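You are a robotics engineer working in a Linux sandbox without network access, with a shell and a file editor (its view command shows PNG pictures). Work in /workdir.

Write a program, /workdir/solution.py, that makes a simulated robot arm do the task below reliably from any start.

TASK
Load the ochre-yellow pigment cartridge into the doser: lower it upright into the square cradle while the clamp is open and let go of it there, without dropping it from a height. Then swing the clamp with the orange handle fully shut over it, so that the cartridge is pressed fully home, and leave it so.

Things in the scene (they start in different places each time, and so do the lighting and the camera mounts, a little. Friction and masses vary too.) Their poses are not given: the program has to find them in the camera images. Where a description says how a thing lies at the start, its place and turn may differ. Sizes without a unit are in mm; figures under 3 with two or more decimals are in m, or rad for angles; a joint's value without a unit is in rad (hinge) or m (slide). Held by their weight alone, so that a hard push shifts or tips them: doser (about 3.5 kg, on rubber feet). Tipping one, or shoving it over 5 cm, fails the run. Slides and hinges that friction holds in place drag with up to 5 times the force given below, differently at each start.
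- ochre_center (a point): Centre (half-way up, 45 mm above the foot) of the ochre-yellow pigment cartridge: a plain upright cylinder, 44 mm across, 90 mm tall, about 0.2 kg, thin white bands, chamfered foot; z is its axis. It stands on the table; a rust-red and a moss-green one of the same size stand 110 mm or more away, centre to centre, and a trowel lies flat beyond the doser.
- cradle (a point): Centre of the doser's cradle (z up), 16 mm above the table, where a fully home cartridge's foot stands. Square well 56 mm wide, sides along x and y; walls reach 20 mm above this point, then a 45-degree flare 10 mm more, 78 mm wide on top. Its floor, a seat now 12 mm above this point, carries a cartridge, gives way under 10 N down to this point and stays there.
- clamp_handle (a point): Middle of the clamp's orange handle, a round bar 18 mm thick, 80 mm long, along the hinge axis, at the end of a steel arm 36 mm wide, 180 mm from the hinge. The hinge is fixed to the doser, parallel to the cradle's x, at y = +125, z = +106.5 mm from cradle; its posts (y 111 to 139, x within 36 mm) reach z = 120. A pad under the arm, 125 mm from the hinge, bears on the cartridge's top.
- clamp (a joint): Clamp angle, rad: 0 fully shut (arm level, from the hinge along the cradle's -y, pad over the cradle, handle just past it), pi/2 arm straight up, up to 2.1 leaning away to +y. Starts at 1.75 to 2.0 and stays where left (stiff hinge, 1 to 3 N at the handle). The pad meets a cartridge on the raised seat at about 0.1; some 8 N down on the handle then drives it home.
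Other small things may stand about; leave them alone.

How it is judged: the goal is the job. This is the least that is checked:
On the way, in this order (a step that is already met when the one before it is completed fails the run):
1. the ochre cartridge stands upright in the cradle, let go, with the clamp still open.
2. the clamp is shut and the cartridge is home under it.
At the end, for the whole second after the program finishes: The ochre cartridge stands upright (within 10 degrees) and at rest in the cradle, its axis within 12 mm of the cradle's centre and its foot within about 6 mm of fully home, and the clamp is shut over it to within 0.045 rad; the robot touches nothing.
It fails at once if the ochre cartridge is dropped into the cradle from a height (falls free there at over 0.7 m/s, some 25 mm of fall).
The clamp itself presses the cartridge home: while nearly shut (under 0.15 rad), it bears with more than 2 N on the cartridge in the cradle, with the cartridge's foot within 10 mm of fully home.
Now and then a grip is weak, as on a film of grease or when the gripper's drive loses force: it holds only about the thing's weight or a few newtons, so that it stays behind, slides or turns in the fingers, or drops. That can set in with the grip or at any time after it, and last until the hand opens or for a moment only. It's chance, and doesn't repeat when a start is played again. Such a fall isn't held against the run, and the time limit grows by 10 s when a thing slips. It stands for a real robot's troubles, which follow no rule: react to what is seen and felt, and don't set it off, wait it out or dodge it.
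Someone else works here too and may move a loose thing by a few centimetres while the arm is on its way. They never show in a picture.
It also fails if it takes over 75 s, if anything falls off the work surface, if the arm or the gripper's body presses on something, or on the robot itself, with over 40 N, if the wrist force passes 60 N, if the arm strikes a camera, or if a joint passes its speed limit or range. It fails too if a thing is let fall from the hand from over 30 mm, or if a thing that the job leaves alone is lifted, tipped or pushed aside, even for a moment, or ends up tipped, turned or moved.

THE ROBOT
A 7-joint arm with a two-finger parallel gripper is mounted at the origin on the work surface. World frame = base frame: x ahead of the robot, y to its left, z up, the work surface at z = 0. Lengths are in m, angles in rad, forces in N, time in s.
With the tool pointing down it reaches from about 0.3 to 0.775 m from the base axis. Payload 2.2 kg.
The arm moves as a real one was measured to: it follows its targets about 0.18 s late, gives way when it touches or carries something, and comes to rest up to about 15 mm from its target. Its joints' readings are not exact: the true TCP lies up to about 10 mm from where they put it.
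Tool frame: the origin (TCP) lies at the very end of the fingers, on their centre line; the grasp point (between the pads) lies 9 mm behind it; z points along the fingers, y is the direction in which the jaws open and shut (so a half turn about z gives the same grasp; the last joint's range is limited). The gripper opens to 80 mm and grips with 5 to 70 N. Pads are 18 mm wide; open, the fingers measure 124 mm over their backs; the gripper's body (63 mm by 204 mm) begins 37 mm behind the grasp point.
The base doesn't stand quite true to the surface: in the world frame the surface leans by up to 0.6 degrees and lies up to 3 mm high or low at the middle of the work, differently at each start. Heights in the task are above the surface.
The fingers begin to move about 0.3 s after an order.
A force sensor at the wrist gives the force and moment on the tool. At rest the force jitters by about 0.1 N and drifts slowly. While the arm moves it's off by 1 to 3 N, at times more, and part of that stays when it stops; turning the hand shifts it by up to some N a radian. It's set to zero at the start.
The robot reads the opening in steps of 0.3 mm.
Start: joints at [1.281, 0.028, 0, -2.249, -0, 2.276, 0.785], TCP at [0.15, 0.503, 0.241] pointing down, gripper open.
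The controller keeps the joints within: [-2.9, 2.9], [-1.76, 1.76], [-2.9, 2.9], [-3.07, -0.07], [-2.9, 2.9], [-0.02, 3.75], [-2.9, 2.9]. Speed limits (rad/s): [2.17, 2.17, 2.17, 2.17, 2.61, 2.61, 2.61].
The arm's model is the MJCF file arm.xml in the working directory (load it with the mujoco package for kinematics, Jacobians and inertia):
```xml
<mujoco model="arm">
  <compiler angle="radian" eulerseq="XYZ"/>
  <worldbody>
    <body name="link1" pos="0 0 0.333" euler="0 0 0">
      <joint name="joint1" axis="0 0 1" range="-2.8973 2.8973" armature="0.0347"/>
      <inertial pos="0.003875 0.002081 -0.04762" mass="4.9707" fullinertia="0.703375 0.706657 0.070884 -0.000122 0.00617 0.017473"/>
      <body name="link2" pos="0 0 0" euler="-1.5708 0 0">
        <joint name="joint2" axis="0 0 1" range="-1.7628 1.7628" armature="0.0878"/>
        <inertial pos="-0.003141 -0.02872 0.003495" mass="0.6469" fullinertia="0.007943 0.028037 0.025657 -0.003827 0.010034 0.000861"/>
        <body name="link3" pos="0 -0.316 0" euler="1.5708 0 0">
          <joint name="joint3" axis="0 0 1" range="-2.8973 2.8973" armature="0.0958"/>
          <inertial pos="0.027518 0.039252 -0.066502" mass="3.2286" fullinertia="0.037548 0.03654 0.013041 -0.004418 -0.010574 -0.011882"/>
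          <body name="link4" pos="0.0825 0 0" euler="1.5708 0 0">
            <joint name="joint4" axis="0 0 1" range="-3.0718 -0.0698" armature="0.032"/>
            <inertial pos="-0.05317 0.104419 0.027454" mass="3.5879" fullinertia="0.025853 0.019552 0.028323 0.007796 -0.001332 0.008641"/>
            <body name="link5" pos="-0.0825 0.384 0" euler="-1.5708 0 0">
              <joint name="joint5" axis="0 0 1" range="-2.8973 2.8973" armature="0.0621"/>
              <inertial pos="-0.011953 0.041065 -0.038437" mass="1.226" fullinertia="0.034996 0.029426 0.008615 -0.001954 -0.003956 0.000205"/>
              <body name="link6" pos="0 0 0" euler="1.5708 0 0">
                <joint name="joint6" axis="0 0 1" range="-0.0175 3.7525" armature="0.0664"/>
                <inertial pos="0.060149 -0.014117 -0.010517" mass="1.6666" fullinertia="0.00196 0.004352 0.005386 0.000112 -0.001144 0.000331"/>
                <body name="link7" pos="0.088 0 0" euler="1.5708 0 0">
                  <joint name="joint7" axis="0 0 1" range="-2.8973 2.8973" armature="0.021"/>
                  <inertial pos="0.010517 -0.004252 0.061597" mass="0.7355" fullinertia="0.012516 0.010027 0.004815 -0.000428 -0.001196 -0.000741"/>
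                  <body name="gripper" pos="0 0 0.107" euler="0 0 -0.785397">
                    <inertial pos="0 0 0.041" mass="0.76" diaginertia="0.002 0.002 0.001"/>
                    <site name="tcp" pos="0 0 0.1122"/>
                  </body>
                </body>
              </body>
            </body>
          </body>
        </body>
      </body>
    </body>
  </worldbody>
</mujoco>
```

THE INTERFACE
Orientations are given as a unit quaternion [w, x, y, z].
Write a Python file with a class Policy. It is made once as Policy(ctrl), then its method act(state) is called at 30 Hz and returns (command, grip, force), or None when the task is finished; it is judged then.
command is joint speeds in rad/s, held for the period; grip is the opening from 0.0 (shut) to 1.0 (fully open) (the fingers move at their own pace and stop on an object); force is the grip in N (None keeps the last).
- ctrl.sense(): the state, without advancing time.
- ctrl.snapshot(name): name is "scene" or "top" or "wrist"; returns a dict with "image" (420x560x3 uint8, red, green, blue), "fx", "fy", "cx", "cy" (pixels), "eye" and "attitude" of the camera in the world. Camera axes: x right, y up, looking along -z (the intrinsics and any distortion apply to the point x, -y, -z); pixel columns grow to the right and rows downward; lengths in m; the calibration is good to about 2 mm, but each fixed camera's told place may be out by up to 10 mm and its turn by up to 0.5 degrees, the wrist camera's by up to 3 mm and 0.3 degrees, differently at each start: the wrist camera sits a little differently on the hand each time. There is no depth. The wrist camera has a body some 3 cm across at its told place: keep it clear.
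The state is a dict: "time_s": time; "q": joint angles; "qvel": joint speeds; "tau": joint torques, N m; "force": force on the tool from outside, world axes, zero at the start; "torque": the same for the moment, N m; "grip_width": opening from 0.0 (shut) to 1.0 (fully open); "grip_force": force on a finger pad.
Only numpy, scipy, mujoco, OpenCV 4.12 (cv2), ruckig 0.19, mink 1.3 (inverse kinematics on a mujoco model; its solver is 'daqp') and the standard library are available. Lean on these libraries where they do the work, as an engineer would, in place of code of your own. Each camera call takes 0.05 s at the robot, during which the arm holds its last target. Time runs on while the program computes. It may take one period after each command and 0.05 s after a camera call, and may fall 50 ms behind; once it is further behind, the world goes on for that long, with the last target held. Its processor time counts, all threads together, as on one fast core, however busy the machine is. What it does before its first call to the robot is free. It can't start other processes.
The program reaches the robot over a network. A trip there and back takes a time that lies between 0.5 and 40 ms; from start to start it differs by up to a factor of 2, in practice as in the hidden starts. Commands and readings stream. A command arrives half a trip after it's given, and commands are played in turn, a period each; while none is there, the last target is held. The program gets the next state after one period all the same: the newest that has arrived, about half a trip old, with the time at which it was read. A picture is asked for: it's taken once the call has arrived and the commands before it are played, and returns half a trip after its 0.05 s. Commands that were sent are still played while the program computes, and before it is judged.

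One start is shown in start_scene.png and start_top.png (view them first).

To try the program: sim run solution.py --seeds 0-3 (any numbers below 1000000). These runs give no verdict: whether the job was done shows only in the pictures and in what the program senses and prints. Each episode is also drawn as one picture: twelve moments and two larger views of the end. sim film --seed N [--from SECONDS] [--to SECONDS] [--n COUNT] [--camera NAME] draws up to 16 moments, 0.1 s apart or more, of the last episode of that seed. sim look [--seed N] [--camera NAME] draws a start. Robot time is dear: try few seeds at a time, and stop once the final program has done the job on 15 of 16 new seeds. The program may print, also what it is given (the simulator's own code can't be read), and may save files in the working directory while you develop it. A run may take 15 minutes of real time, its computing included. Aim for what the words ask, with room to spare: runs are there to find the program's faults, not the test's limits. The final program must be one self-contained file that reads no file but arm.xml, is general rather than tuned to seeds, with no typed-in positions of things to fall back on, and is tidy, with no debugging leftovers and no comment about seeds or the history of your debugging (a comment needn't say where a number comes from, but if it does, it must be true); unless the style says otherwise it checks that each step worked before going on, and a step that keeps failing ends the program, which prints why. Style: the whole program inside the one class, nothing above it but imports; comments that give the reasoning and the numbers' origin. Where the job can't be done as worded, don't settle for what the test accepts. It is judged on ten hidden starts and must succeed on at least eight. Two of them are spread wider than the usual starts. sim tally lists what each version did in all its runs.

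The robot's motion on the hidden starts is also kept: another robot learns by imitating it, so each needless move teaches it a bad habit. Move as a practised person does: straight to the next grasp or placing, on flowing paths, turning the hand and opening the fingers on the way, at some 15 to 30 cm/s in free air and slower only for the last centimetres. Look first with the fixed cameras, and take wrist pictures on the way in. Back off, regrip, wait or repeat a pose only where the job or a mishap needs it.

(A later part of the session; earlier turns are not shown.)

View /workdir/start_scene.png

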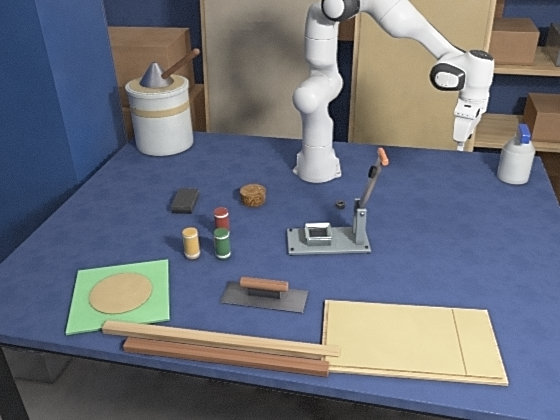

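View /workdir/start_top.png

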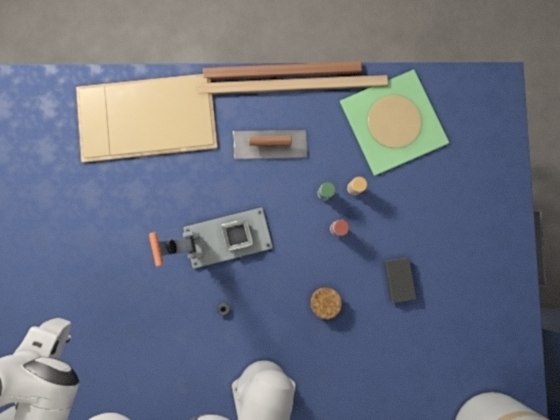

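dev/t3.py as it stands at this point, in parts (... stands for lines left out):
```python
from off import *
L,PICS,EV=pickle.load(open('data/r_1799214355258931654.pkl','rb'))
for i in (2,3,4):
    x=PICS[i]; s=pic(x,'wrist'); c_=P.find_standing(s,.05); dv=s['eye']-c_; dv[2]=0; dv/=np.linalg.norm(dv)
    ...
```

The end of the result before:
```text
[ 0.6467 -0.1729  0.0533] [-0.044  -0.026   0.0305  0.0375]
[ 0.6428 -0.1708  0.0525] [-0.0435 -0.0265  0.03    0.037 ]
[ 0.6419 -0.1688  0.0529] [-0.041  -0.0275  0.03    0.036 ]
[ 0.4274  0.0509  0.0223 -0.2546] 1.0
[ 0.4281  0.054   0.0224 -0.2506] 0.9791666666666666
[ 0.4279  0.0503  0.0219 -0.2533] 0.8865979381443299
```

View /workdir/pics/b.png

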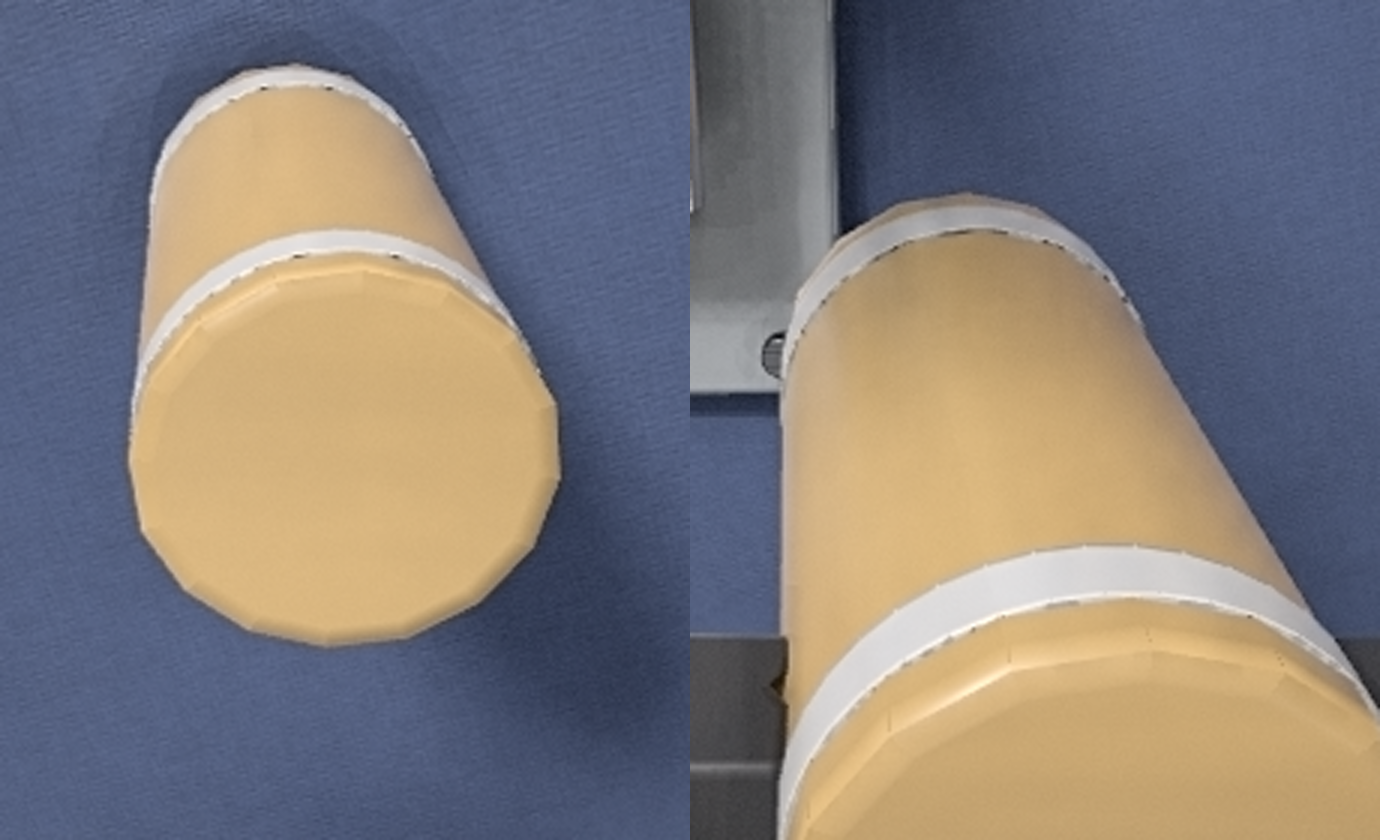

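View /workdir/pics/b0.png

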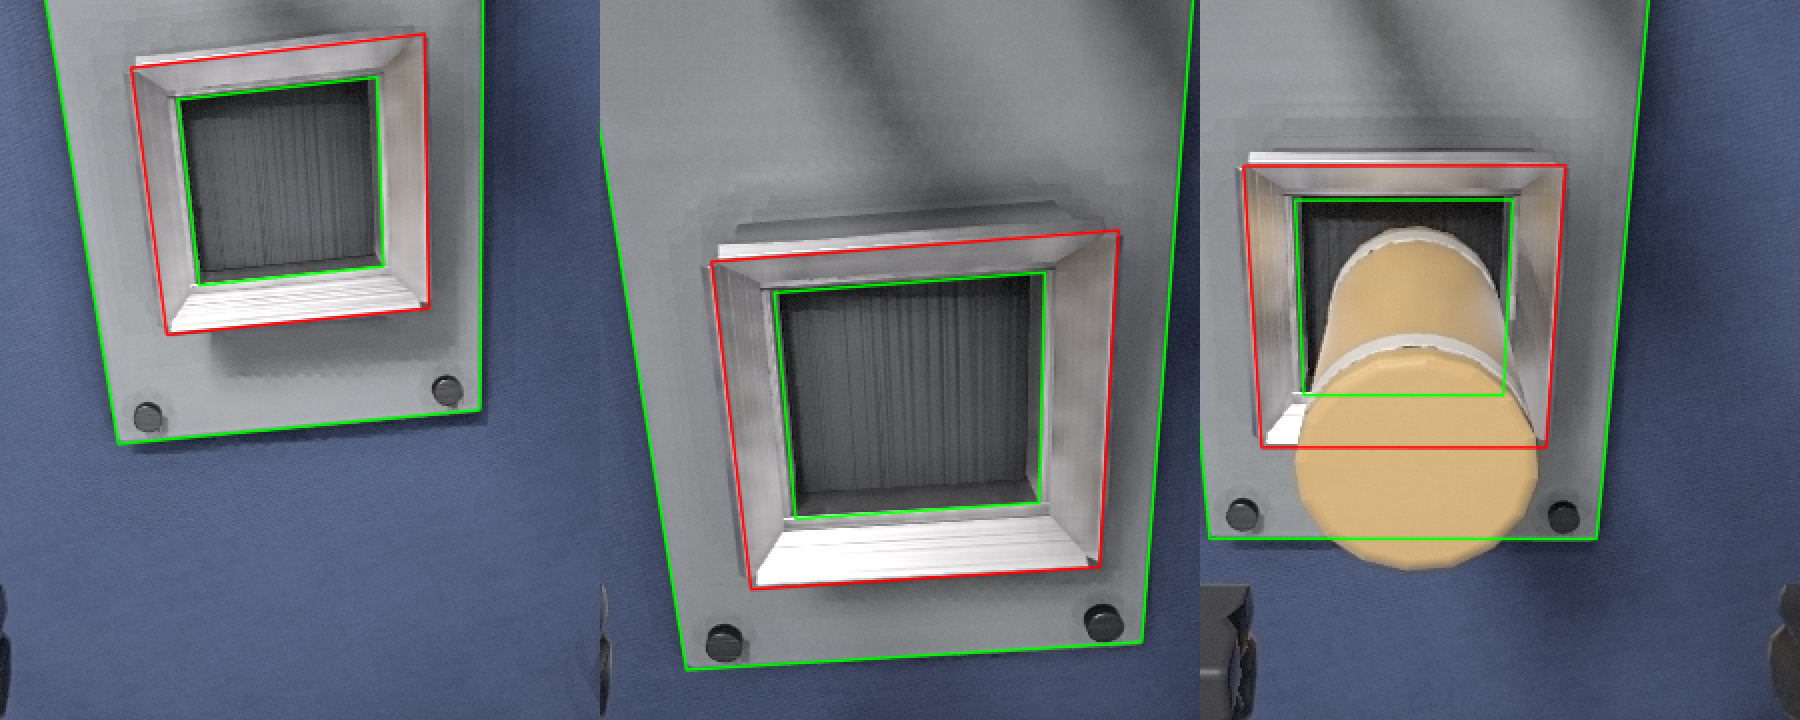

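```bash
cd /workdir; cat > solution.py <<'E'
import cv2
import mink
import mujoco
import numpy as np
import ruckig
from scipy.interpolate import BSpline
from scipy.optimize import least_squares
from scipy.spatial.transform import Rotation


class Policy:
    """Loads the ochre cartridge into the doser's cradle and shuts the clamp on it.

    The top camera gives rough places, and wrist pictures taken on the way refine them. The wrist
    camera's pose comes from the same joint readings as the TCP's, so close to a thing their
    error cancels. The clamp's handle is pushed with the shut fingertips, not gripped: that
    forgives an imperfect arc. The job is one generator that yields a command per period.

    A hand pose is (x, y, z, yaw, lean): yaw is the heading of the tool's x axis (the camera's
    side), and lean tips the wrist towards that side, about the axis of the jaws.
    A doser pose is (x, y, z, yaw) of the cradle. Lengths are in m, forces in N.
    """

    DT = 1 / 30
    UP = np.array([0.0, 0.0, 1.0])

    # Sizes from the task.
    RADIUS, LENGTH = 0.022, 0.090
    CRADLE_Z, SEAT, RIM = 0.016, 0.012, 0.030
    HINGE = np.array([0.0, 0.125, 0.1065])
    LEVER, BAR_RADIUS, BAR_LENGTH = 0.180, 0.009, 0.080
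    OPENING, PAD_BACK = 0.080, 0.009
    # The task's reach, widened for camera error and for things that have rolled.
    REACH = (0.27, 0.82)

    # Measured in wrist pictures: the doser's base plate in the cradle's frame, the cartridge's
    # outline as (radius, height above its centre), and the heights of its two white bands.
    PLATE = np.array([[x, y, z] for x in (-0.065, 0.065) for y in (-0.095, 0.155) for z in (-0.014, -0.006)])
    PROFILE = [(0.017, -0.045), (0.022, -0.040), (0.022, 0.043), (0.020, 0.045)]
    BANDS = [(-0.035, -0.027), (0.030, 0.0365)]
    # The wrist camera's told place and axes (columns, rows, depth) in the tool's frame.
    CAMERA_EYE = np.array([0.0772, -0.0145, -0.0922])
    CAMERA_AXES = np.array([[-0.0009, -0.9337, -0.358], [1.0, -0.001, 0.0], [-0.0004, -0.358, 0.9337]])
    # Ranges of OpenCV's hue, saturation and value. Pale wood has the ochre's hue, but a saturation
    # of 65 to 82 against its 105. "sheen" takes in the cartridge's paler, grazing edges too.
    COLOURS = {"ochre": ((16, 86, 70), (24, 150, 255)), "sheen": ((14, 55, 60), (26, 160, 255)),
               "orange": ((5, 60, 110), (14, 180, 255)), "red": ((0, 90, 60), (6, 200, 255)),
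               "green": ((45, 55, 50), (88, 200, 175)), "grey": ((0, 0, 0), (180, 45, 255)),
               "table": ((100, 50, 20), (125, 255, 255))}

    # Points on the open fingers, the gripper's body, the camera and the wrist, in the tool's frame.
    HAND = np.array([[x, s * y, z] for x in (-0.01, 0.01) for s in (-1, 1)
                     for y, z in ((0.042, 0), (0.052, 0), (0.062, -0.035))]
                    + [[x, y, z] for x in (-0.032, 0, 0.032) for y in np.linspace(-0.102, 0.102, 9)
                       for z in (-0.046, -0.08, -0.112)]
                    + [[x, y, z] for x in (0.06, 0.094) for y in (-0.032, 0.003) for z in (-0.075, -0.11)]
                    + [[0.06 * np.cos(a), 0.06 * np.sin(a), z] for a in np.arange(8) * np.pi / 4
                       for z in (-0.15, -0.2, -0.25)])

    # Pads 22 mm below the top leave 15 mm between the gripper's body and the cartridges' tops.
    GRASP_DEPTH = 0.022
    # Twenty times the cartridge's weight, so that it neither slides nor swings.
    GRIP_FORCE = 40.0
    CRUISE = 0.27
    # Along a path a radian of turn counts as 0.2 m.
    METRIC = np.array([1, 1, 1, 0.2, 0.2])
    # From free-air logs: the arm's lag, and the target offset that friction takes up in a joint
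    # (the third and fifth hardly moved there, and are given like values).
    LAG = 0.22
    STICTION = np.array([0.007, 0.012, 0.007, 0.012, 0.012, 0.018, 0.022])

    def __init__(self, ctrl):
        self.ctrl = ctrl
        cv2.setNumThreads(1)
        self.model = mujoco.MjModel.from_xml_path("arm.xml")
        self.data = mujoco.MjData(self.model)
        self.ik = mink.Configuration(self.model)
        self.reach_task = mink.FrameTask("tcp", "site", position_cost=1.0, orientation_cost=0.3)
        # The spare joint is spent on keeping the elbow upright.
        self.elbow_task = mink.PostureTask(self.model, cost=[0, 0, 0.02, 0, 0, 0, 0])
        self.elbow_task.set_target(np.zeros(7))
        self.limits = [mink.ConfigurationLimit(self.model, min_distance_from_limits=0.06),
                       mink.VelocityLimit(self.model, {f"joint{i}": 1.6 for i in range(1, 8)})]
        self.trim = np.zeros(6)
        self.breakaway = np.zeros(7)
        self.touching = False
        self.grip = 1.0
        self.job = self.do_job()

    def act(self, state):
        self.state = state
        self.data.qpos[:] = state["q"]
        mujoco.mj_kinematics(self.model, self.data)
        self.tcp = self.data.site_xpos[0].copy()
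        self.tool = self.data.site_xmat[0].reshape(3, 3).copy()
        self.width = state["grip_width"] * self.OPENING
        self.force = np.array(state["force"])
        try:
            return next(self.job, None)
        except RuntimeError as why:
            self.report(f"giving up: {why}")
            return None

    def report(self, text):
        print(f"{self.state['time_s']:.1f} s: {text}")

    # ------------------------------------------------------------------ the job

    def do_job(self):
        self.ik.update(self.state["q"])
        self.pose = np.r_[self.tcp, np.arctan2(self.tool[1, 0], self.tool[0, 0]), 0]
        self.lagged = self.pose.copy()
        self.survey()
        for _ in range(6):
            loaded = self.seated() or ((yield from self.pick()) and (yield from self.place()))
            if loaded and (yield from self.swing()):
                break
            yield from self.take_stock()
        else:
            raise RuntimeError("the cartridge wouldn't go into the cradle")
        for _ in range(3):
            if (yield from self.press()):
                self.report("the cartridge is home and the clamp is shut")
                return
            self.report(f"the clamp still stands at {self.clamp:.2f} rad")
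            yield from self.swing(check_load=False)
        raise RuntimeError("the clamp wouldn't shut")

    def pick(self):
        """Goes to the cartridge and grips it; returns whether it is between the fingers."""
        goal = self.plan_grasp()
        inward = self.attitude(goal)[:, 2]
        corners = self.over_handle(goal) + [goal - np.r_[0.14 * inward, 0, 0], goal]
        doser_due = self.in_doser(self.tcp)[1] > 0.08
        # Distances to go at which to look again: early to steer, late in case it has been moved.
        looks, calm = [0.22, 0.125, 0.075], self.force
        for left in self.glide(corners):
            yield self.command()
            miss = (goal + self.shift)[:3] - self.tcp
            ahead = miss @ inward
            aside = np.linalg.norm(miss - ahead * inward)
            if doser_due and self.in_doser(self.tcp)[1] < 0.08:
                doser_due = False
                self.look_at_doser(self.picture("wrist"))
            elif looks and ahead < looks[0] and aside < 0.1:
                looks = [distance for distance in looks if distance < ahead]
                if self.look_at_cartridge(self.picture("wrist")):
                    self.shift = self.plan_grasp(like=goal) - goal
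                elif not looks:
                    self.report("the cartridge is no longer where it was")
                    return False
            # The open fingers pass the cartridge with 18 mm to spare: wait until they are lined up.
            waiting = left < 0.06 and ahead > 0.03 and aside > 0.012
            self.pace = 0 if waiting else self.easing(left - 0.04, 0.07)
            if ahead > 0.045:
                calm = self.force
            elif np.linalg.norm(self.force - calm) > 8:
                self.report("the fingers met something on the way down")
                return False
        self.grip = 0.0
        yield from self.hold(1.3, lambda: self.state["grip_force"] > 0.7 * self.GRIP_FORCE)
        self.held = ((self.centre - self.tcp) @ self.tool * [1, 0, 1], self.axis @ self.tool * [1, 0, 1])
        if not self.holding():
            self.report("the grip missed the cartridge")
        return self.holding()

    def place(self):
        """Carries the cartridge to the cradle, lowers it until the seat is felt and lets go."""
        goal = self.plan_placing(self.ik.q, self.pose, self.held)
        if goal is None:
            raise RuntimeError("the cradle can't be reached with this grip")
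        # Raised by 125 mm, the foot passes over the other cartridges even where the curve cuts the corner.
        lift = 0.125 + self.LENGTH / 2 - self.centre[2]
        start = self.pose.copy()
        corners = [self.raised(start, max(lift, 0.03)), self.raised(goal, 0.125 - self.doser[2] - self.SEAT)]
        # Sideways distances to go at which to look: the cradle shows whole, then it is closest.
        looks, lifted = [0.08, 0.015], False
        for _ in range(3):
            calm = self.force
            # The path ends 10 mm too low, so that touch ends it and not the camera's idea of height.
            for left in self.glide(corners + [self.raised(goal, 0.03), self.raised(goal, -0.01)]):
                yield self.command()
                if not self.holding():
                    self.report("the cartridge slipped from the fingers")
                    return False
                miss = self.tcp - (goal + self.shift)[:3]
                aside = np.linalg.norm(miss[:2])
                if not lifted and self.tcp[2] > start[2] + 0.025:
                    lifted = True
                    self.look_in_hand(self.picture("wrist"))
                    self.shift = self.aim_at_seat(goal) - goal
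                elif lifted and looks and aside < looks[0]:
                    looks = [distance for distance in looks if distance < aside]
                    shot = self.picture("wrist")
                    self.look_at_doser(shot)
                    self.look_in_hand(shot)
                    self.shift = self.aim_at_seat(goal) - goal
                # The well leaves 6 mm all round: stay above the rim until the foot is over it.
                waiting = left < 0.05 and miss[2] > self.RIM - self.SEAT and aside > 0.007
                self.pace = 0 if waiting else self.easing(left - 0.04, 0.045)
                # 3.5 N takes the cartridge's 2 N of weight and stays far below the seat's 10 N.
                if left > 0.055 or miss[2] > 0.04:
                    calm = self.force
                elif self.force[2] - calm[2] > 3.5:
                    break
            else:
                yield from self.hold(0.4, lambda: self.force[2] - calm[2] > 3.5)
            self.stay_here()
            if self.tcp[2] - self.aim_at_seat(goal)[2] < 0.006:
                break
            # Stopped early: either on the rim, or the cartridge has slid down in the fingers.
            shot = self.picture("wrist")
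            self.look_at_doser(shot)
            self.look_in_hand(shot)
            goal = self.aim_at_seat(goal)
            miss = self.tcp - goal[:3]
            if np.linalg.norm(miss[:2]) < 0.005 and miss[2] < 0.012:
                break
            self.report("the foot met the cradle's rim")
            corners, looks = [self.raised(self.pose, 0.025)], []
        else:
            raise RuntimeError("the cartridge keeps catching on the cradle's rim")
        self.grip, self.touching = 1.0, True
        opened = yield from self.hold(1.5, lambda: self.width > 2 * self.RADIUS + 0.01)
        self.touching = False
        if not opened:
            raise RuntimeError("the fingers don't open")
        # A hand that leans must first be set straight, which taking stock does.
        return abs(goal[4]) < 0.3

    def swing(self, check_load=True):
        """Goes over the handle and pushes it round until the pad is about to meet the cartridge.

        On the way up it checks that the cartridge stands in the cradle, and returns False if not.
        """
        at = lambda point: np.r_[self.on_doser(point), self.hand_yaw(), 0]
        angle = self.clamp
        start = self.fingertip_at(angle)
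        # The run-up lies 30 mm behind the handle, and a little high so that the first touch bears
        # down on the doser rather than lifting it.
        run_up = start + [0, 0.03 * np.sin(angle), max(0.03 * np.cos(angle), 0.006)]
        here = self.in_doser(self.pose[:3])
        top = max(start[2] + 0.055, here[2])
        arc = [self.fingertip_at(a) for a in np.linspace(angle, 0.1, 14)]
        corners = [self.raised(self.pose, min(0.08, top - here[2])), at([0, min(here[1] + 0.04, run_up[1]), top]),
                   at([0, run_up[1], top]), at(run_up)] + [at(point) for point in arc]
        arc_length = np.linalg.norm(np.diff(arc, axis=0), axis=1).sum()
        load_due, handle_due = check_load, True
        for left in self.glide(corners):
            yield self.command()
            here = self.in_doser(self.tcp)
            if load_due and here[2] > 0.14:
                load_due = False
                shot = self.picture("wrist")
                self.look_at_doser(shot)
                self.centre, self.axis = self.on_doser([0, 0, self.SEAT + self.LENGTH / 2]), self.UP
                if not (self.look_at_cartridge(shot) and self.seated()):
                    self.report("the cartridge doesn't stand in the cradle")
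                    return False
                self.grip = 0.0
            elif handle_due and here[2] > top - 0.03 and here[1] > start[1] - 0.09:
                # The joints' error differs up here, so the handle's height is measured afresh.
                handle_due = False
                seen = self.find_handle(self.picture("wrist"), angle + np.arange(-0.2, 0.21, 0.02))
                if seen:
                    rise = seen[1][2] - self.on_doser(self.handle_at(seen[0]))[2]
            if not handle_due and seen:
                self.shift[2] = rise * min(1, left / arc_length)
            self.touching = left < arc_length + 0.01
            self.pace = min(self.easing(left - arc_length - 0.05, 0.13) if left > arc_length - 0.03 else 0.17,
                            self.easing(left - 0.005, 0.05))
            if self.touching and np.linalg.norm(self.force) > 30:
                raise RuntimeError("the clamp is blocked")
        return True

    def press(self):
        """Presses the handle down to its stop and withdraws; returns whether the clamp is shut."""
        shut_z = self.on_doser(self.fingertip_at(0))[2]
        lowest, drag, stopped = np.inf, 0, False
        # The arm is a spring of about 0.7 N/mm, so sinking the target ramps the force up.
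        for _ in range(round(3.5 / self.DT)):
            self.pose[2] -= 0.04 * self.DT
            # Giving way sideways keeps the press from shoving the doser.
            self.pose[:2] += 0.002 * self.DT * self.force[:2]
            yield self.command()
            if self.tcp[2] < lowest - 0.0007:
                lowest, drag = self.tcp[2], self.force[2]
            # The seat travels 17 mm at the handle. Within 8 mm of shut, 6 N more without
            # movement is the stop; 45 N covers the stiffest seat and is clear of the wrist's 60.
            stopped = self.tcp[2] < shut_z + 0.008 and self.force[2] > max(drag, 5) + 6
            if stopped or self.force[2] > 45 or self.tcp[2] < shut_z - 0.015:
                break
        for _ in self.glide([np.r_[self.tcp + 0.06 * self.UP, self.pose[3:]]]):
            yield self.command()
        self.touching = False
        yield from self.hold(0.6, lambda: self.tcp[2] > self.pose[2] - 0.01)
        angles = np.arange(-0.06, 2.1, 0.02)
        seen = self.find_handle(self.picture("wrist"), angles) or self.find_handle(self.picture("scene"), angles)
        if not seen:
            if stopped:
                return True
            raise RuntimeError("the clamp's handle isn't to be seen")
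        self.clamp = max(seen[0], 0.12)
        # Touch is the finer measure; the picture rules out a handle left behind or sprung back.
        return stopped and seen[0] < 0.06

    def take_stock(self):
        """After a mishap: draws the hand back, straightens it and finds the cartridge again."""
        self.stay_here()
        self.grip, self.touching = 1.0, False
        if self.holding():
            yield from self.hold(1.0, lambda: not self.holding())
        back = self.pose - np.r_[0.06 * self.tool[:, 2], 0, 0]
        view = np.r_[back[:2], max(back[2], 0.17), self.hand_yaw(), 0]
        if abs(view[3] - back[3]) > 0.8:
            view[2] = max(view[2], 0.22)
        corners = [back, np.r_[view[:3], back[3:]], view] if view[2] > 0.2 else [back, view]
        for _ in range(5):
            yield from self.go(corners)
            for name in ("wrist", "top", "scene"):
                found = self.find_cartridge(self.picture(name))
                if found:
                    break
            else:
                # A wider view, with the arm out of the top camera's way.
                corners = [np.r_[0.9 * self.pose[:2], 0.36, self.pose[3:]]]
                continue
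            before, (self.centre, self.axis) = self.centre, found
            standing = self.axis[2] > 0.95
            if name == "wrist" and standing:
                return
            # A fallen cartridge must lie still, and be seen from close by to tell foot from top.
            if name == "wrist" and np.linalg.norm(self.centre - before) < 0.005:
                self.report("the cartridge has fallen over")
                return
            view = np.r_[self.centre[:2], 0.15, self.hand_yaw(), 0]
            view[:2] -= 0.02 * self.attitude(view)[:2, 0]
            while self.clearance(view) < 0.015 and view[2] < 0.36:
                view[2] += 0.03
            corners = self.over_handle(view) + [np.r_[view[:2], max(view[2], self.pose[2]), view[3:]], view]
        raise RuntimeError("the ochre cartridge can't be found")

    def holding(self):
        return abs(self.width - 2 * self.RADIUS) < 0.006

    def seated(self):
        x, y, z = self.in_doser(self.centre)
        return self.axis[2] > np.cos(0.17) and max(abs(x), abs(y)) < 0.012 and z < self.LENGTH / 2 + 0.022

    # ------------------------------------------------------------------ planning

    def hand_yaw(self):
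        """Jaws along the hinge keep the gripper's long body clear of the clamp's posts."""
        return self.doser[3] + np.pi / 2

    def fingertip_at(self, angle):
        """The TCP, in the doser's frame, for pushing the handle at a clamp angle.

        The finger's flank meets the handle from behind (9 mm of bar and 9 mm of half a finger),
        and as the clamp comes down the bar rolls under the tip's edge without sliding.
        """
        back = np.interp(angle, [0, 0.5], [0.015, 0.018])
        up = np.interp(angle, [0, 0.5, 1.0, 1.4], [0.0075, 0.0035, -0.004, -0.010])
        return self.handle_at(angle) + [0, back, up]

    def over_handle(self, goal):
        """Corners that take the hand 50 mm over the raised handle, if the straight way passes it."""
        start, handle = self.pose, self.on_doser(self.handle_at(self.clamp))
        length = np.linalg.norm((goal - start)[:2]) + 1e-9
        share = (handle - start[:3])[:2] @ (goal - start)[:2] / length ** 2
        if not 0 < share < 1 or np.linalg.norm((start + share * (goal - start))[:2] - handle[:2]) > 0.22:
            return []
        corners = [start + np.clip(share + step / length, 0.03, 1) * (goal - start) for step in (-0.2, 0.2)]
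        return [np.r_[corner[:2], handle[2] + 0.06, corner[3:]] for corner in corners]

    def grasp_pose(self, yaw, lean):
        inward = self.attitude([0, 0, 0, yaw, lean])[:, 2]
        pads = self.centre + self.axis * (self.LENGTH / 2 - self.GRASP_DEPTH)
        return np.r_[pads + self.PAD_BACK * inward, yaw, lean]

    def plan_grasp(self, like=None):
        """The hand's pose for gripping the cartridge; `like` is a plan that only needs refreshing."""
        tilt, heading = np.arccos(self.axis[2]), np.arctan2(self.axis[1], self.axis[0])
        if (tilt < 0.3) if like is None else (like[4] == 0):
            # Standing: the yaw needed at the cradle, or the nearest that keeps the fingers clear.
            yaw = self.hand_yaw() if like is None else like[3]
            return self.roomiest([self.grasp_pose(yaw + turn, 0) for turn in (0, 0.35, -0.35, 0.7, -0.7)])[0]
        if like is not None:
            return self.grasp_pose(like[3] + (heading - like[3] + np.pi / 2) % np.pi - np.pi / 2, like[4])
        # Fallen: the hand leans over its top end here, and the other way at the cradle, sharing the
        # quarter turn so that neither the gripper's body nor the camera comes down to the table.
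        poses = [self.grasp_pose(yaw, side * min(lean, tilt)) for lean in (0.85, 0.7, 0.55, 0.4, 0.2)
                 for side in (-1, 1) for yaw in self.yaws(heading + np.pi * (side < 0))]
        for pose in self.roomiest(poses):
            q = self.rehearse(self.ik.q, self.pose, pose) if self.clearance(pose) > 0 else None
            tool = self.attitude(pose)
            held = ((self.centre - pose[:3]) @ tool, self.axis @ tool)
            if q is not None and self.plan_placing(q, pose, held) is not None:
                return pose
        raise RuntimeError("the fallen cartridge lies where the hand can't get at it")

    def seat_pose(self, yaw, lean, held):
        foot = self.attitude([0, 0, 0, yaw, lean]) @ (held[0] - held[1] * self.LENGTH / 2)
        return np.r_[self.on_doser([0, 0, self.SEAT]) - foot, yaw, lean]

    def plan_placing(self, q, start, held):
        """The hand's pose with the held cartridge upright on the seat, or None if there is none."""
        lean = np.arctan2(-held[1][0], -held[1][2])
        if abs(lean) < 0.2:
            return self.seat_pose(self.hand_yaw(), 0, held)
        # A leaning wrist must lean away from the clamp.
        away = self.hand_yaw() + np.pi * (lean > 0)
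        poses = [self.seat_pose(yaw, lean, held) for turn in (0, 0.5, -0.5, 1.0, -1.0) for yaw in self.yaws(away + turn)]
        return next((pose for pose in self.roomiest(poses)
                     if self.clearance(pose) > 0 and self.rehearse(q, start, pose) is not None), None)

    def aim_at_seat(self, plan):
        """The planned placing, corrected for the latest view of the doser and the cartridge in hand."""
        error = np.arctan2(-self.held[1][0], -self.held[1][2]) - plan[4]
        # The first 3 degrees may be the camera's error, and a cartridge rights itself from them.
        return self.seat_pose(plan[3], plan[4] + np.clip(error - np.clip(error, -0.05, 0.05), -0.2, 0.2), self.held)

    def yaws(self, heading):
        """The two ways of turning the hand to a heading, the shorter first."""
        turn = (heading - self.pose[3] + np.pi) % (2 * np.pi) - np.pi
        return self.pose[3] + turn, self.pose[3] + turn - np.copysign(2 * np.pi, turn)

    def roomiest(self, poses):
        """Poses by their clearance; those with 12 mm or more keep their order."""
        return sorted(poses, key=lambda pose: -min(self.clearance(pose), 0.012))

    def clearance(self, pose):
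        """The hand's least distance from the doser, the other cartridges and the clutter."""
        points = pose[:3] + self.HAND @ self.attitude(pose).T
        local = self.in_doser(points)
        # The plate, the cradle, the posts, and the space that the open clamp may take up.
        boxes = [(self.PLATE[0], self.PLATE[-1]), ([-0.041, -0.041, -0.01], [0.041, 0.041, self.RIM]),
                 ([-0.04, 0.111, -0.01], [0.04, 0.139, 0.12]), ([-0.04, 0.115, 0.1], [0.04, 0.22, 0.295])]
        gaps = [np.maximum(low - local, local - high).max(1) for low, high in boxes]
        # The rest was mapped by the top camera, whose error shows in where it saw the doser.
        points = points - (self.doser - self.top_doser)[:3]
        gaps += [np.maximum(np.linalg.norm((points - other)[:, :2], axis=1) - self.RADIUS, points[:, 2] - self.LENGTH)
                 for other in self.others]
        below = self.project(self.top, points * [1, 1, 0] + 0.02 * self.UP)
        # Unknown clutter is taken to be 55 mm tall.
        gaps.append(np.maximum(self.sample(self.free_space, below[None])[0] - 0.003, points[:, 2] - 0.055))
        # The fingertips may come closer to the table than the rest.
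        gaps.append(points[:, 2] + 0.008 * (self.HAND[:, 2] == 0))
        return np.min(gaps)

    def rehearse(self, q, start, end):
        """The joints after going from start up, across and down to end, or None if out of range."""
        trial = mink.Configuration(self.model, q)
        for share in np.r_[np.linspace(0, 1, 20), 1, 1, 1]:
            pose = self.raised(start + share * (end - start), 0.1 * np.sin(np.pi * share))
            self.solve(trial, pose[:3], self.attitude(pose), 0.3)
        return trial.q if np.linalg.norm(self.reach_task.compute_error(trial)) < 0.01 else None

    # ------------------------------------------------------------------ motion

    def solve(self, configuration, position, attitude, period):
        self.reach_task.set_target(mink.SE3.from_rotation_and_translation(mink.SO3.from_matrix(attitude), position))
        rates = mink.solve_ik(configuration, [self.reach_task, self.elbow_task], period, "daqp",
                              damping=1e-4, limits=self.limits)
        configuration.integrate_inplace(rates, period)
        return rates

    def command(self):
        """One period's command towards self.pose."""
        # Slow integral action takes out sag and stiction. It compares the arm with a lagged copy of
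        # the pose, fades out at speed, where that copy is too rough, and doesn't fight a contact.
        gap = self.pose - self.lagged
        self.lagged += gap * self.DT / self.LAG
        error = np.r_[(self.lagged[:3] - self.tcp) * (not self.touching),
                      Rotation.from_matrix(self.attitude(self.lagged) @ self.tool.T).as_rotvec()]
        speed = np.linalg.norm(gap * self.METRIC) / self.LAG
        bound = np.repeat([0.006, 0.03], 3)
        self.trim += 1.7 * self.DT * np.clip(error, -bound, bound) / (1 + (speed / 0.07) ** 2)
        self.trim = np.clip(self.trim, -3 * bound, 3 * bound)
        attitude = Rotation.from_rotvec(self.trim[3:]).as_matrix() @ self.attitude(self.pose)
        rates = self.solve(self.ik, self.pose[:3] + self.trim[:3], attitude, self.DT)
        # Each joint's target leads by what its friction takes up, in the direction of travel.
        change = 0.4 * (self.STICTION * np.tanh(rates / 0.03) - self.breakaway)
        self.breakaway += change
        return np.clip(rates + change / self.DT, -1.8, 1.8), self.grip, self.GRIP_FORCE

    def glide(self, corners):
        """Moves self.pose along a smooth curve that cuts the given corners, a period per step.

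        Yields the distance left. Meanwhile the caller may set self.pace, the speed, and
        self.shift, an offset that the rest of the curve takes on smoothly.
        """
        corners = np.vstack([self.pose, *corners])
        degree = min(2, len(corners) - 1)
        knots = np.r_[[0] * degree, np.linspace(0, 1, len(corners) - degree + 1), [1] * degree]
        curve = BSpline(knots, corners, degree)(np.linspace(0, 1, 300))
        run = np.r_[0, np.cumsum(np.linalg.norm(np.diff(curve, axis=0) * self.METRIC, axis=1) + 1e-9)]
        self.shift, self.pace = np.zeros(5), self.CRUISE
        # Axis 0 is the distance along the curve, the others are the offset.
        timing, now, after = ruckig.Ruckig(6, self.DT), ruckig.InputParameter(6), ruckig.OutputParameter(6)
        now.synchronization = ruckig.Synchronization.No
        now.max_acceleration, now.max_jerk = [0.8, *0.6 / self.METRIC], [8.0, *8.0 / self.METRIC]
        result = ruckig.Result.Working
        while result == ruckig.Result.Working:
            now.target_position = [run[-1], *self.shift]
            now.max_velocity = [max(self.pace, 0.005), *0.12 / self.METRIC]
            result = timing.update(now, after)
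            after.pass_to_input(now)
            distance, *offset = after.new_position
            self.pose = np.array([np.interp(distance, run, column) for column in curve.T]) + offset
            yield run[-1] - distance

    def easing(self, left, slow):
        """The pace from which gentle braking comes down to `slow` in the distance left."""
        return min(self.CRUISE, np.sqrt(slow ** 2 + 2 * 0.3 * max(left, 0)))

    def go(self, corners):
        for _ in self.glide(corners):
            yield self.command()
        yield from self.hold(self.LAG)

    def hold(self, seconds, until=lambda: False):
        for _ in range(round(seconds / self.DT)):
            if until():
                break
            yield self.command()
        return until()

    def stay_here(self):
        """Drops the lead that the target has over the arm, so that the arm stops where it is."""
        self.pose[:3] = self.lagged[:3] = self.tcp

    # ------------------------------------------------------------------ finding things

    def survey(self):
        """Finds everything in one picture from the top camera."""
        top = self.top = self.picture("top")
        self.doser = self.top_doser = self.find_doser(top)
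        handle = self.find_handle(top, np.arange(1.6, 2.15, 0.02))
        # Without a sight of the handle, start the push behind the widest opening.
        self.clamp = handle[0] if handle else 2.1
        found = self.find_cartridge(top, fallen=False)
        if not found:
            raise RuntimeError("the ochre cartridge isn't to be seen")
        self.centre, self.axis = found
        self.others = self.blobs(top, "red", 0.07) + self.blobs(top, "green", 0.07)
        # The distance to anything that isn't bare table, the doser or the ochre cartridge.
        bare = cv2.morphologyEx(self.colour(top, "table"), cv2.MORPH_CLOSE, np.ones((3, 3)))
        for known in (self.on_doser(self.PLATE * 1.15), self.cylinder(self.centre, self.UP, [(0.03, -0.05), (0.03, 0.05)])):
            cv2.fillConvexPoly(bare, cv2.convexHull(self.project(top, known).astype(np.int32)), 255)
        self.free_space = cv2.distanceTransform(bare, cv2.DIST_L2, 3) * np.float32(top["eye"][2] / top["fx"])

    def find_doser(self, shot):
        """The cradle is a dark square in a bright rim on a grey plate; the plate gives the turn."""
        grey = self.colour(shot, "grey").astype(np.float32) / 255
        value = shot["hsv"][..., 2].astype(np.float32)
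        per_metre = shot["fx"] / shot["eye"][2]
        well, wall, rim, plate = (int(size * per_metre) | 1 for size in (0.04, 0.06, 0.085, 0.11))
        total = lambda image, size: cv2.boxFilter(image, -1, (size, size), normalize=False)
        ring = (total(value, rim) - total(value, wall)) / (rim ** 2 - wall ** 2)
        score = (ring - total(value, well) / well ** 2) * (total(grey, plate) > 0.75 * plate ** 2)
        patch = np.array([[[x, y, self.PLATE[-1, 2]] for x in np.arange(-0.09, 0.091, 0.01)]
                          for y in np.arange(-0.12, 0.181, 0.01)])
        on_plate = ((patch >= self.PLATE[0]) & (patch <= self.PLATE[-1])).all(-1)
        fits = []
        for _ in range(8):
            pixel = cv2.minMaxLoc(score)[3]
            cv2.circle(score, pixel, plate, 0, -1)
            x, y, _ = self.at_height(shot, pixel, self.CRADLE_Z + self.SEAT)
            if self.REACH[0] < np.hypot(x, y) < self.REACH[1]:
                poses = [np.array([x, y, self.CRADLE_Z, yaw]) for yaw in np.radians(np.arange(-180, 180, 5))]
                greys = [self.sample(grey, self.project(shot, self.on_doser(patch, pose))) for pose in poses]
                fits.append(self.fit_doser(shot, poses[np.argmax([np.sum(g * (2 * on_plate - 1)) for g in greys])], 0.02))
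                if fits[-1][1] > 0.65:
                    break
        pose, support = max(fits, key=lambda fit: fit[1], default=(None, 0))
        if support < 0.4:
            raise RuntimeError("the doser isn't to be seen")
        return pose

    def fit_doser(self, shot, guess, reach):
        # Opening the mask removes the thin grey fringe where a warm colour meets the blue table.
        grey = cv2.morphologyEx(self.colour(shot, "grey"), cv2.MORPH_OPEN, np.ones((5, 5)))
        return self.fit_outline(shot, lambda pose: self.on_doser(self.PLATE, pose), guess,
                                [reach, reach, shot["height_spread"], 0.1], grey, self.colour(shot, "table"), reach)

    def look_at_doser(self, shot):
        for reach in (0.025, 0.05):
            pose, support = self.fit_doser(shot, self.doser, reach)
            if support > 0.5:
                self.doser = pose
                return

    def find_handle(self, shot, angles):
        """The clamp's angle, sought among `angles`, and the handle's middle in the world; or None."""
        orange = self.colour(shot, "orange")
        bar = np.linspace(-0.035, 0.035, 15)[:, None] * [1, 0, 0]
        spots = self.on_doser(np.array([self.handle_at(a) for a in angles])[:, None] + bar)
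        cover = self.sample(cv2.blur(orange, (7, 7)), self.project(shot, spots)).mean(1)
        likely = angles[cover >= 0.9 * cover.max()]
        rings = [(self.BAR_RADIUS, end * self.BAR_LENGTH / 2) for end in (-1, 1)]
        body = self.cylinder(np.zeros(3), self.turn(self.doser[3])[:, 0], rings)
        middle = lambda p: self.on_doser(self.handle_at(p[0])) + p[1:]
        fit, support = self.fit_outline(shot, lambda p: middle(p) + body, [likely[len(likely) // 2], 0, 0, 0],
                                        [0.3, 0.004, 0.004, 0.004], orange, ~orange, 0.012)
        return (fit[0], middle(fit)) if support > 0.4 else None

    def blobs(self, shot, name, z):
        """Centres, taken to be at height z, of cartridge-sized patches of a colour within reach."""
        band = int(0.009 * shot["fx"] / max(shot["eye"][2] - z, 0.1)) | 1
        mask = cv2.morphologyEx(self.colour(shot, name), cv2.MORPH_CLOSE, np.ones((band, band)))
        _, _, stats, pixels = cv2.connectedComponentsWithStats(mask)
        places = []
        for area, pixel in zip(stats[1:, cv2.CC_STAT_AREA], pixels[1:]):
            place = self.at_height(shot, pixel, z)
            area = area * ((place - shot["eye"]) @ shot["axes"][:, 2] / shot["fx"]) ** 2
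            # End-on a cartridge covers 15 square cm, and from its broadest side 43.
            if 5e-4 < area < 65e-4 and self.REACH[0] < np.hypot(*place[:2]) < self.REACH[1]:
                places.append(place)
        return places

    def fit_cartridge(self, shot, centre, axis, spread, frame=np.eye(3), reach=0.012):
        """Refines the cartridge's centre and axis, and returns them with the fit's support.

        `spread` is the uncertainty of the guess along and about the axes of `frame`.
        """
        sight = (shot["eye"] - centre) / np.linalg.norm(shot["eye"] - centre)
        # Seen steeply, the lower band hides the foot, and the ochre ends at that band.
        rings = [(self.RADIUS, self.BANDS[0][1]), *self.PROFILE[2:]] if sight @ axis > 0.72 else self.PROFILE
        body = self.cylinder(np.zeros(3), axis, rings)
        tip = lambda p: cv2.Rodrigues(frame @ p[3:])[0]
        ochre = self.colour(shot, "sheen")
        fit, support = self.fit_outline(shot, lambda p: centre + frame @ p[:3] + body @ tip(p).T, np.zeros(6),
                                        spread, ochre, ~ochre, reach)
        return centre + frame @ fit[:3], tip(fit) @ axis, support

    def find_cartridge(self, shot, fallen=True):
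        """The ochre cartridge's centre and axis, wherever and (if `fallen`) however it lies; or None."""
        fits, height = [], shot["height_spread"]
        table = self.doser[2] - self.CRADLE_Z
        for place in self.blobs(shot, "ochre", table + 0.055):
            pixel = self.project(shot, place)
            in_cradle = np.linalg.norm(self.in_doser(self.at_height(shot, pixel, table + 0.08))[:2]) < 0.05
            floor = self.doser[2] + self.SEAT if in_cradle else table
            centre = self.at_height(shot, pixel, floor + 0.055) - 0.01 * self.UP
            tilt = 0.2 if in_cradle else 0.005
            fits.append(self.fit_cartridge(shot, centre, self.UP, [0.02, 0.02, height, tilt, tilt, tilt]))
            if fallen:
                centre = self.at_height(shot, pixel, (self.doser[2] + self.RIM if in_cradle else table) + self.RADIUS)
                fits += [self.fit_cartridge(shot, centre, self.turn(heading)[:, 0], [0.02, 0.02, height, 0.005, max(tilt, 0.05), 0.4],
                                            self.turn(heading)) for heading in np.arange(6) * np.pi / 6]
        centre, axis, support = max(fits, key=lambda fit: fit[2], default=(None, None, 0))
        if support < 0.55:
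            return None
        if abs(axis[2]) > 0.5:
            return centre, axis * np.sign(axis[2])
        return centre, self.towards_top(shot, centre, axis)

    def towards_top(self, shot, centre, axis):
        """Which way round a fallen cartridge lies: its bands aren't placed alike at the two ends."""
        return axis

    def look_at_cartridge(self, shot):
        """Updates the cartridge's place from a wrist picture; returns whether it was seen."""
        centre, spread = self.centre, [0.02, 0.02, shot["height_spread"], 0.05, 0.05, 0.2]
        if self.axis[2] > 0.95:
            # It may have been moved further than the edge search reaches, so start from its patch.
            places = [place - 0.01 * self.UP for place in self.blobs(shot, "ochre", centre[2] + 0.01)]
            starts = [centre] + [place for place in places if np.linalg.norm(place - centre) < 0.09]
        else:
            starts = [centre]
        centre, axis, support = max((self.fit_cartridge(shot, start, self.axis, spread) for start in starts),
                                    key=lambda fit: fit[2])
        if support > 0.55:
            self.centre, self.axis = centre, axis
        return support > 0.55

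    def look_in_hand(self, shot):
        """Updates where the cartridge sits in the fingers, which fix only its sideways place and tilt."""
        tool = shot["axes"] @ self.CAMERA_AXES.T
        tcp = shot["eye"] - tool @ self.CAMERA_EYE
        # The held cartridge is in front of the fingers.
        shot = dict(shot, clear=np.full_like(shot["clear"], 255))
        centre, axis, support = self.fit_cartridge(shot, tcp + tool @ self.held[0], tool @ self.held[1],
                                                   [0.005, 0.003, 0.015, 0.01, 0.15, 0.01], tool)
        if support > 0.5:
            self.held = ((centre - tcp) @ tool, axis @ tool)

    # ------------------------------------------------------------------ pictures

    def picture(self, name):
        shot = dict(self.ctrl.snapshot(name))
        # With y and z flipped the camera's axes run along columns, rows and depth.
        shot["axes"] = Rotation.from_quat(shot["attitude"], scalar_first=True).as_matrix() * [1, -1, -1]
        shot["hsv"] = cv2.cvtColor(shot["image"], cv2.COLOR_RGB2HSV)
        # Only the wrist camera is near enough to tell heights from sizes.
        shot["height_spread"] = 0.01 if name == "wrist" else 0.002
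        shot["clear"] = np.full(shot["image"].shape[:2], 255, np.uint8)
        if name == "wrist":
            on_hand = dict(shot, eye=self.CAMERA_EYE, axes=self.CAMERA_AXES)
            for side in (-1, 1):
                finger = np.array([[x, side * (self.width / 2 + y), z] for x in (-0.012, 0.012)
                                   for y, z in ((-0.004, 0.003), (0.022, 0.003), (-0.004, -0.02), (0.034, -0.02))])
                cv2.fillConvexPoly(shot["clear"], cv2.convexHull(self.project(on_hand, finger).astype(np.int32)), 0)
        return shot

    def colour(self, shot, name):
        return cv2.inRange(shot["hsv"], *self.COLOURS[name])

    def fit_outline(self, shot, shape, guess, spread, inside, outside, reach):
        """Fits a convex body, shape(params) -> vertices, to its edges in a picture.

        Edges are sought up to `reach` across the predicted outline, where the mask `inside` gives
        way to `outside`. `spread` is the guess's uncertainty, which holds whatever the picture
        can't tell. Returns the params and the share of the visible outline that lies on an edge.
        """
        image = shot["image"].astype(np.float32)
        params = guess = np.array(guess, float)
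        scale = shot["fx"] / np.linalg.norm(shape(params).mean(0) - shot["eye"])
        for span in np.maximum(reach * scale * np.array([1, 0.6, 0.3, 0]), 4):
            corners = self.project(shot, shape(params))
            hull = cv2.convexHull(corners.astype(np.float32), returnPoints=False).ravel()
            ring = corners[np.r_[hull, hull[0]]]
            run = np.r_[0, np.cumsum(np.linalg.norm(np.diff(ring, axis=0), axis=1))]
            stations = (np.arange(160) + 0.5) / 160 * run[-1]
            side = np.searchsorted(run, stations) - 1
            along = (ring[side + 1] - ring[side]) / np.diff(run)[side, None]
            points = ring[side] + along * (stations - run[side])[:, None]
            normals = along @ [[0, -1], [1, 0]]

            steps = np.arange(-int(span) - 3, int(span) + 4)
            grid = points[:, None] + steps[:, None] * normals[:, None]
            clear = self.sample(shot["clear"], grid)
            profile = self.sample(image, grid, cv2.INTER_LINEAR)
            contrast = np.abs(profile[:, 2:] - profile[:, :-2]).sum(2) + 1e-3
            valid = (self.sample(inside, grid) & clear)[:, :-6] & (self.sample(outside, grid) & clear)[:, 6:] > 0
            found = np.flatnonzero(valid.any(1))
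            if len(found) < 12:
                return guess, 0.0
            best = (contrast[:, 2:-2] * valid)[found].argmax(1)
            peak = contrast[found[:, None], best[:, None] + [1, 2, 3]] ** 2
            offset = steps[best + 3] + (peak[:, 2] - peak[:, 0]) / peak.sum(1)
            edges = points[found] + offset[:, None] * normals[found]
            first, second = hull[side[found]], np.roll(hull, -1)[side[found]]

            def misses(p):
                pixels = self.project(shot, shape(p))
                line, arm = pixels[second] - pixels[first], edges - pixels[first]
                return (line[:, 0] * arm[:, 1] - line[:, 1] * arm[:, 0]) / np.linalg.norm(line, axis=1)

            def residuals(p):
                # The square root of a Cauchy loss, so that stray edges count little. Neighbouring
                # points err alike, so together they weigh as 25 independent ones of 1 pixel.
                miss = misses(p) / (span / 4)
                robust = np.sign(miss) * np.sqrt(np.log1p(miss ** 2)) * span / 4
                return np.r_[robust * np.sqrt(25 / len(found)), (p - guess) / spread]

            # Solving for the change in units of the spread gives the first step a sensible size.
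            params = params + spread * least_squares(lambda change: residuals(params + change * spread),
                                                     np.zeros(len(params)), max_nfev=5, ftol=1e-2).x
        return params, np.sum(np.abs(misses(params)) < 1.5) / max(clear.all(1).sum(), len(found), 30)

    @staticmethod
    def project(shot, points):
        local = (points - shot["eye"]) @ shot["axes"]
        depth = np.maximum(local[..., 2:], 0.01)
        return local[..., :2] / depth * [shot["fx"], shot["fy"]] + [shot["cx"], shot["cy"]]

    @staticmethod
    def at_height(shot, pixel, z):
        ray = shot["axes"] @ [(pixel[0] - shot["cx"]) / shot["fx"], (pixel[1] - shot["cy"]) / shot["fy"], 1]
        return shot["eye"] + ray * (z - shot["eye"][2]) / ray[2]

    @staticmethod
    def sample(image, pixels, how=cv2.INTER_NEAREST):
        return cv2.remap(image, pixels.astype(np.float32), None, how)

    # ------------------------------------------------------------------ geometry

    @staticmethod
    def turn(yaw):
        c, s = np.cos(yaw), np.sin(yaw)
        return np.array([[c, -s, 0], [s, c, 0], [0, 0, 1]])

    def attitude(self, pose):
        c, s = np.cos(pose[4]), np.sin(pose[4])
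        return self.turn(pose[3]) @ np.array([[c, 0, -s], [0, -1, 0], [-s, 0, -c]])

    @staticmethod
    def raised(pose, height):
        return pose + [0, 0, height, 0, 0]

    def on_doser(self, points, doser=None):
        doser = self.doser if doser is None else doser
        return doser[:3] + np.asarray(points) @ self.turn(doser[3]).T

    def in_doser(self, points):
        return (points - self.doser[:3]) @ self.turn(self.doser[3])

    def handle_at(self, angle):
        """The handle's middle in the doser's frame."""
        return self.HINGE + self.LEVER * np.array([0, -np.cos(angle), np.sin(angle)])

    @staticmethod
    def cylinder(centre, axis, rings):
        """Vertices of a body of revolution; rings are (radius, distance along the axis)."""
        across = np.linalg.svd(axis[None])[2][1:]
        turns = np.linspace(0, 2 * np.pi, 24, endpoint=False)
        circle = np.c_[np.cos(turns), np.sin(turns)] @ across
        return np.vstack([centre + along * axis + radius * circle for radius, along in rings])
E
cat > dev/t4.py <<'E'
from off import *
for f in sorted(glob.glob('data/p0*')):
    c.s=pickle.load(open(f,'rb'))['top']; t=time.process_time(); P.survey(); 
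    print(P.doser,round(P.clamp,2),P.centre,np.array(P.others).ravel(),round(time.process_time()-t,3),P.plan_grasp(),P.clearance(P.plan_grasp()))
L,PICS,EV=pickle.load(open('data/r_1799214355258931654.pkl','rb'))
c.s=PICS[0]; P.survey(); P.look_at_doser(pic(PICS[1],'wrist')); print(P.doser)
for i in (2,3,4):
    t=time.process_time(); print(P.look_at_cartridge(pic(PICS[i],'wrist')),P.centre,P.axis,time.process_time()-t)
o=P.fit_cartridge
def fc(*a,**k):
    r=o(*a,**k); print('   sup',round(r[2],2),end=' '); return r
P.fit_cartridge=fc
for i in (5,6,7,8):
  for h0 in (.014,.0,.03):
    P.held=(np.array([0,0,h0]),np.array([0,0,-1.])); s=pic(PICS[i],'wrist',.043); t=time.process_time(); P.look_in_hand(s); P.look_at_doser(s); print(P.held,P.doser,time.process_time()-t)
s=pic(PICS[9],'wrist',.068); P.look_at_doser(s); P.centre,P.axis=P.on_doser([0,0,.057]),P.UP; print(P.look_at_cartridge(s),P.in_doser(P.centre),P.axis,P.seated()); print(P.find_cartridge(s))
print(P.find_handle(pic(PICS[10],'wrist',.02),np.arange(1.6,2,.02)), P.find_handle(pic(PICS[11],'wrist',0),np.arange(-.06,2.1,.02)),P.on_doser(P.handle_at(0)))
E
cd dev; python t4.py
```

```text
[ 0.5279  0.0969  0.0161 -0.2466] 1.89 [ 0.5948 -0.1618  0.0452] [ 0.5145 -0.3381  0.07    0.485  -0.1939  0.07  ] 0.043 [ 0.5948 -0.1618  0.0592  1.3242  0.    ] 0.015177673420364857
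[ 0.4268  0.0637  0.0162 -0.2937] 1.79 [ 0.6449 -0.1556  0.0454] [ 0.4939 -0.1944  0.07    0.5237 -0.355   0.07  ] 0.057 [ 0.645  -0.1556  0.0594  1.2771  0.    ] 0.026130840182304382
[0.5231 0.1763 0.0158 0.2717] 1.85 [ 0.4549 -0.0763  0.0448] [ 0.5022 -0.3006  0.07    0.6567 -0.4357  0.07    0.5795 -0.1904  0.07  ] 0.072 [ 0.4549 -0.0763  0.0588  1.8425  0.    ] 0.06681824868475572
[0.5172 0.0502 0.016  0.0508] 2.01 [ 0.3993 -0.2957  0.0451] [ 0.643  -0.2691  0.07    0.6424 -0.3613  0.07    0.4156 -0.2032  0.07  ] 0.048 [ 0.3993 -0.2958  0.0591  1.6216  0.    ] 0.03780542364807514
[ 0.5929 -0.0417  0.0158 -0.2558] 1.99 [ 0.4385 -0.0796  0.0449] [ 0.5426 -0.3042  0.07    0.5984 -0.2404  0.07  ] 0.051 [ 0.4385 -0.0796  0.0589  1.315   0.    ] 0.030064264312386513
[ 0.507  -0.0094  0.0157 -0.1358] 1.81 [ 0.6767 -0.111   0.0446] [ 0.4364 -0.197   0.07    0.5355 -0.3478  0.07  ] 0.051 [ 0.6766 -0.111   0.0586  1.435   0.    ] 0.035514116287231445
[ 0.4369  0.0477  0.026  -0.2654]
True [ 0.6461 -0.171   0.0559] [ 0.0009 -0.0081  1.    ] 0.02723040099999996
True [ 0.6427 -0.1696  0.055 ] [-0.0027  0.0116  0.9999] 0.027563451000000017
True [ 0.6422 -0.1679  0.0546] [-0.0039  0.014   0.9999] 0.026445799999999853
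   sup 0.65 (array([ 0.0016, -0.0001,  0.0198]), array([ 0.044 ,  0.0307, -0.9985])) [ 0.4369  0.0477  0.026  -0.2654] 0.01832117099999997
   sup 0.64 (array([ 0.0015, -0.0001,  0.0202]), array([ 0.0499,  0.0277, -0.9983])) [ 0.4369  0.0477  0.026  -0.2654] 0.019018741000000006
   sup 0.65 (array([ 0.0014, -0.0001,  0.0209]), array([ 0.053 ,  0.0299, -0.9981])) [ 0.4369  0.0477  0.026  -0.2654] 0.017505510999999974
   sup 0.67 (array([ 0.0016, -0.0002,  0.0206]), array([ 0.0559,  0.0309, -0.9979])) [ 0.425   0.0456  0.0199 -0.2593] 0.021399023999999933
   sup 0.64 (array([ 0.0015, -0.0002,  0.021 ]), array([ 0.0595,  0.0302, -0.9977])) [ 0.425   0.0455  0.0199 -0.2592] 0.02130733500000015
   sup 0.67 (array([ 0.0013, -0.0002,  0.0217]), array([ 0.0643,  0.0307, -0.9974])) [ 0.425   0.0455  0.0199 -0.2592] 0.02502681799999995
   sup 0.59 (array([ 0.0007, -0.0001,  0.0227]), array([ 0.0581,  0.0235, -0.998 ])) [ 0.4272  0.0486  0.0212 -0.2554] 0.02456114899999995
   sup 0.53 (array([ 0.0009, -0.0001,  0.0221]), array([ 0.0524,  0.0232, -0.9983])) [ 0.4272  0.0486  0.0212 -0.2554] 0.02265982599999994
   sup 0.51 (array([ 0.0008, -0.0001,  0.0231]), array([ 0.07  ,  0.0215, -0.9973])) [ 0.4272  0.0486  0.0212 -0.2554] 0.022422795999999856
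   sup 0.65 (array([ 0.0016, -0.    ,  0.0201]), array([ 0.0563,  0.0266, -0.998 ])) [ 0.4272  0.0486  0.0219 -0.2529] 0.022304714999999975
   sup 0.62 (array([0.0014, 0.    , 0.0207]), array([ 0.0542,  0.0273, -0.9981])) [ 0.4272  0.0486  0.0219 -0.2529] 0.021276164999999736
   sup 0.62 (array([0.0014, 0.    , 0.0209]), array([ 0.0593,  0.0228, -0.9979])) [ 0.4272  0.0486  0.0219 -0.2529] 0.021709654999999994
   sup 0.74    sup 0.76 True [ 0.002  -0.0012  0.0586] [-0.0106 -0.0079  0.9999] True
   sup 0.77    sup 0.09    sup 0.18    sup 0.34    sup 0.32    sup 0.25    sup 0.18 (array([0.4295, 0.0483, 0.0804]), array([-0.0121, -0.0096,  0.9999]))
(np.float64(1.7780792827536767), array([0.4721, 0.2062, 0.3057])) (np.float64(-0.00636344167096045), array([ 0.4099, -0.0024,  0.1272])) [ 0.4141 -0.0032  0.1284]
```

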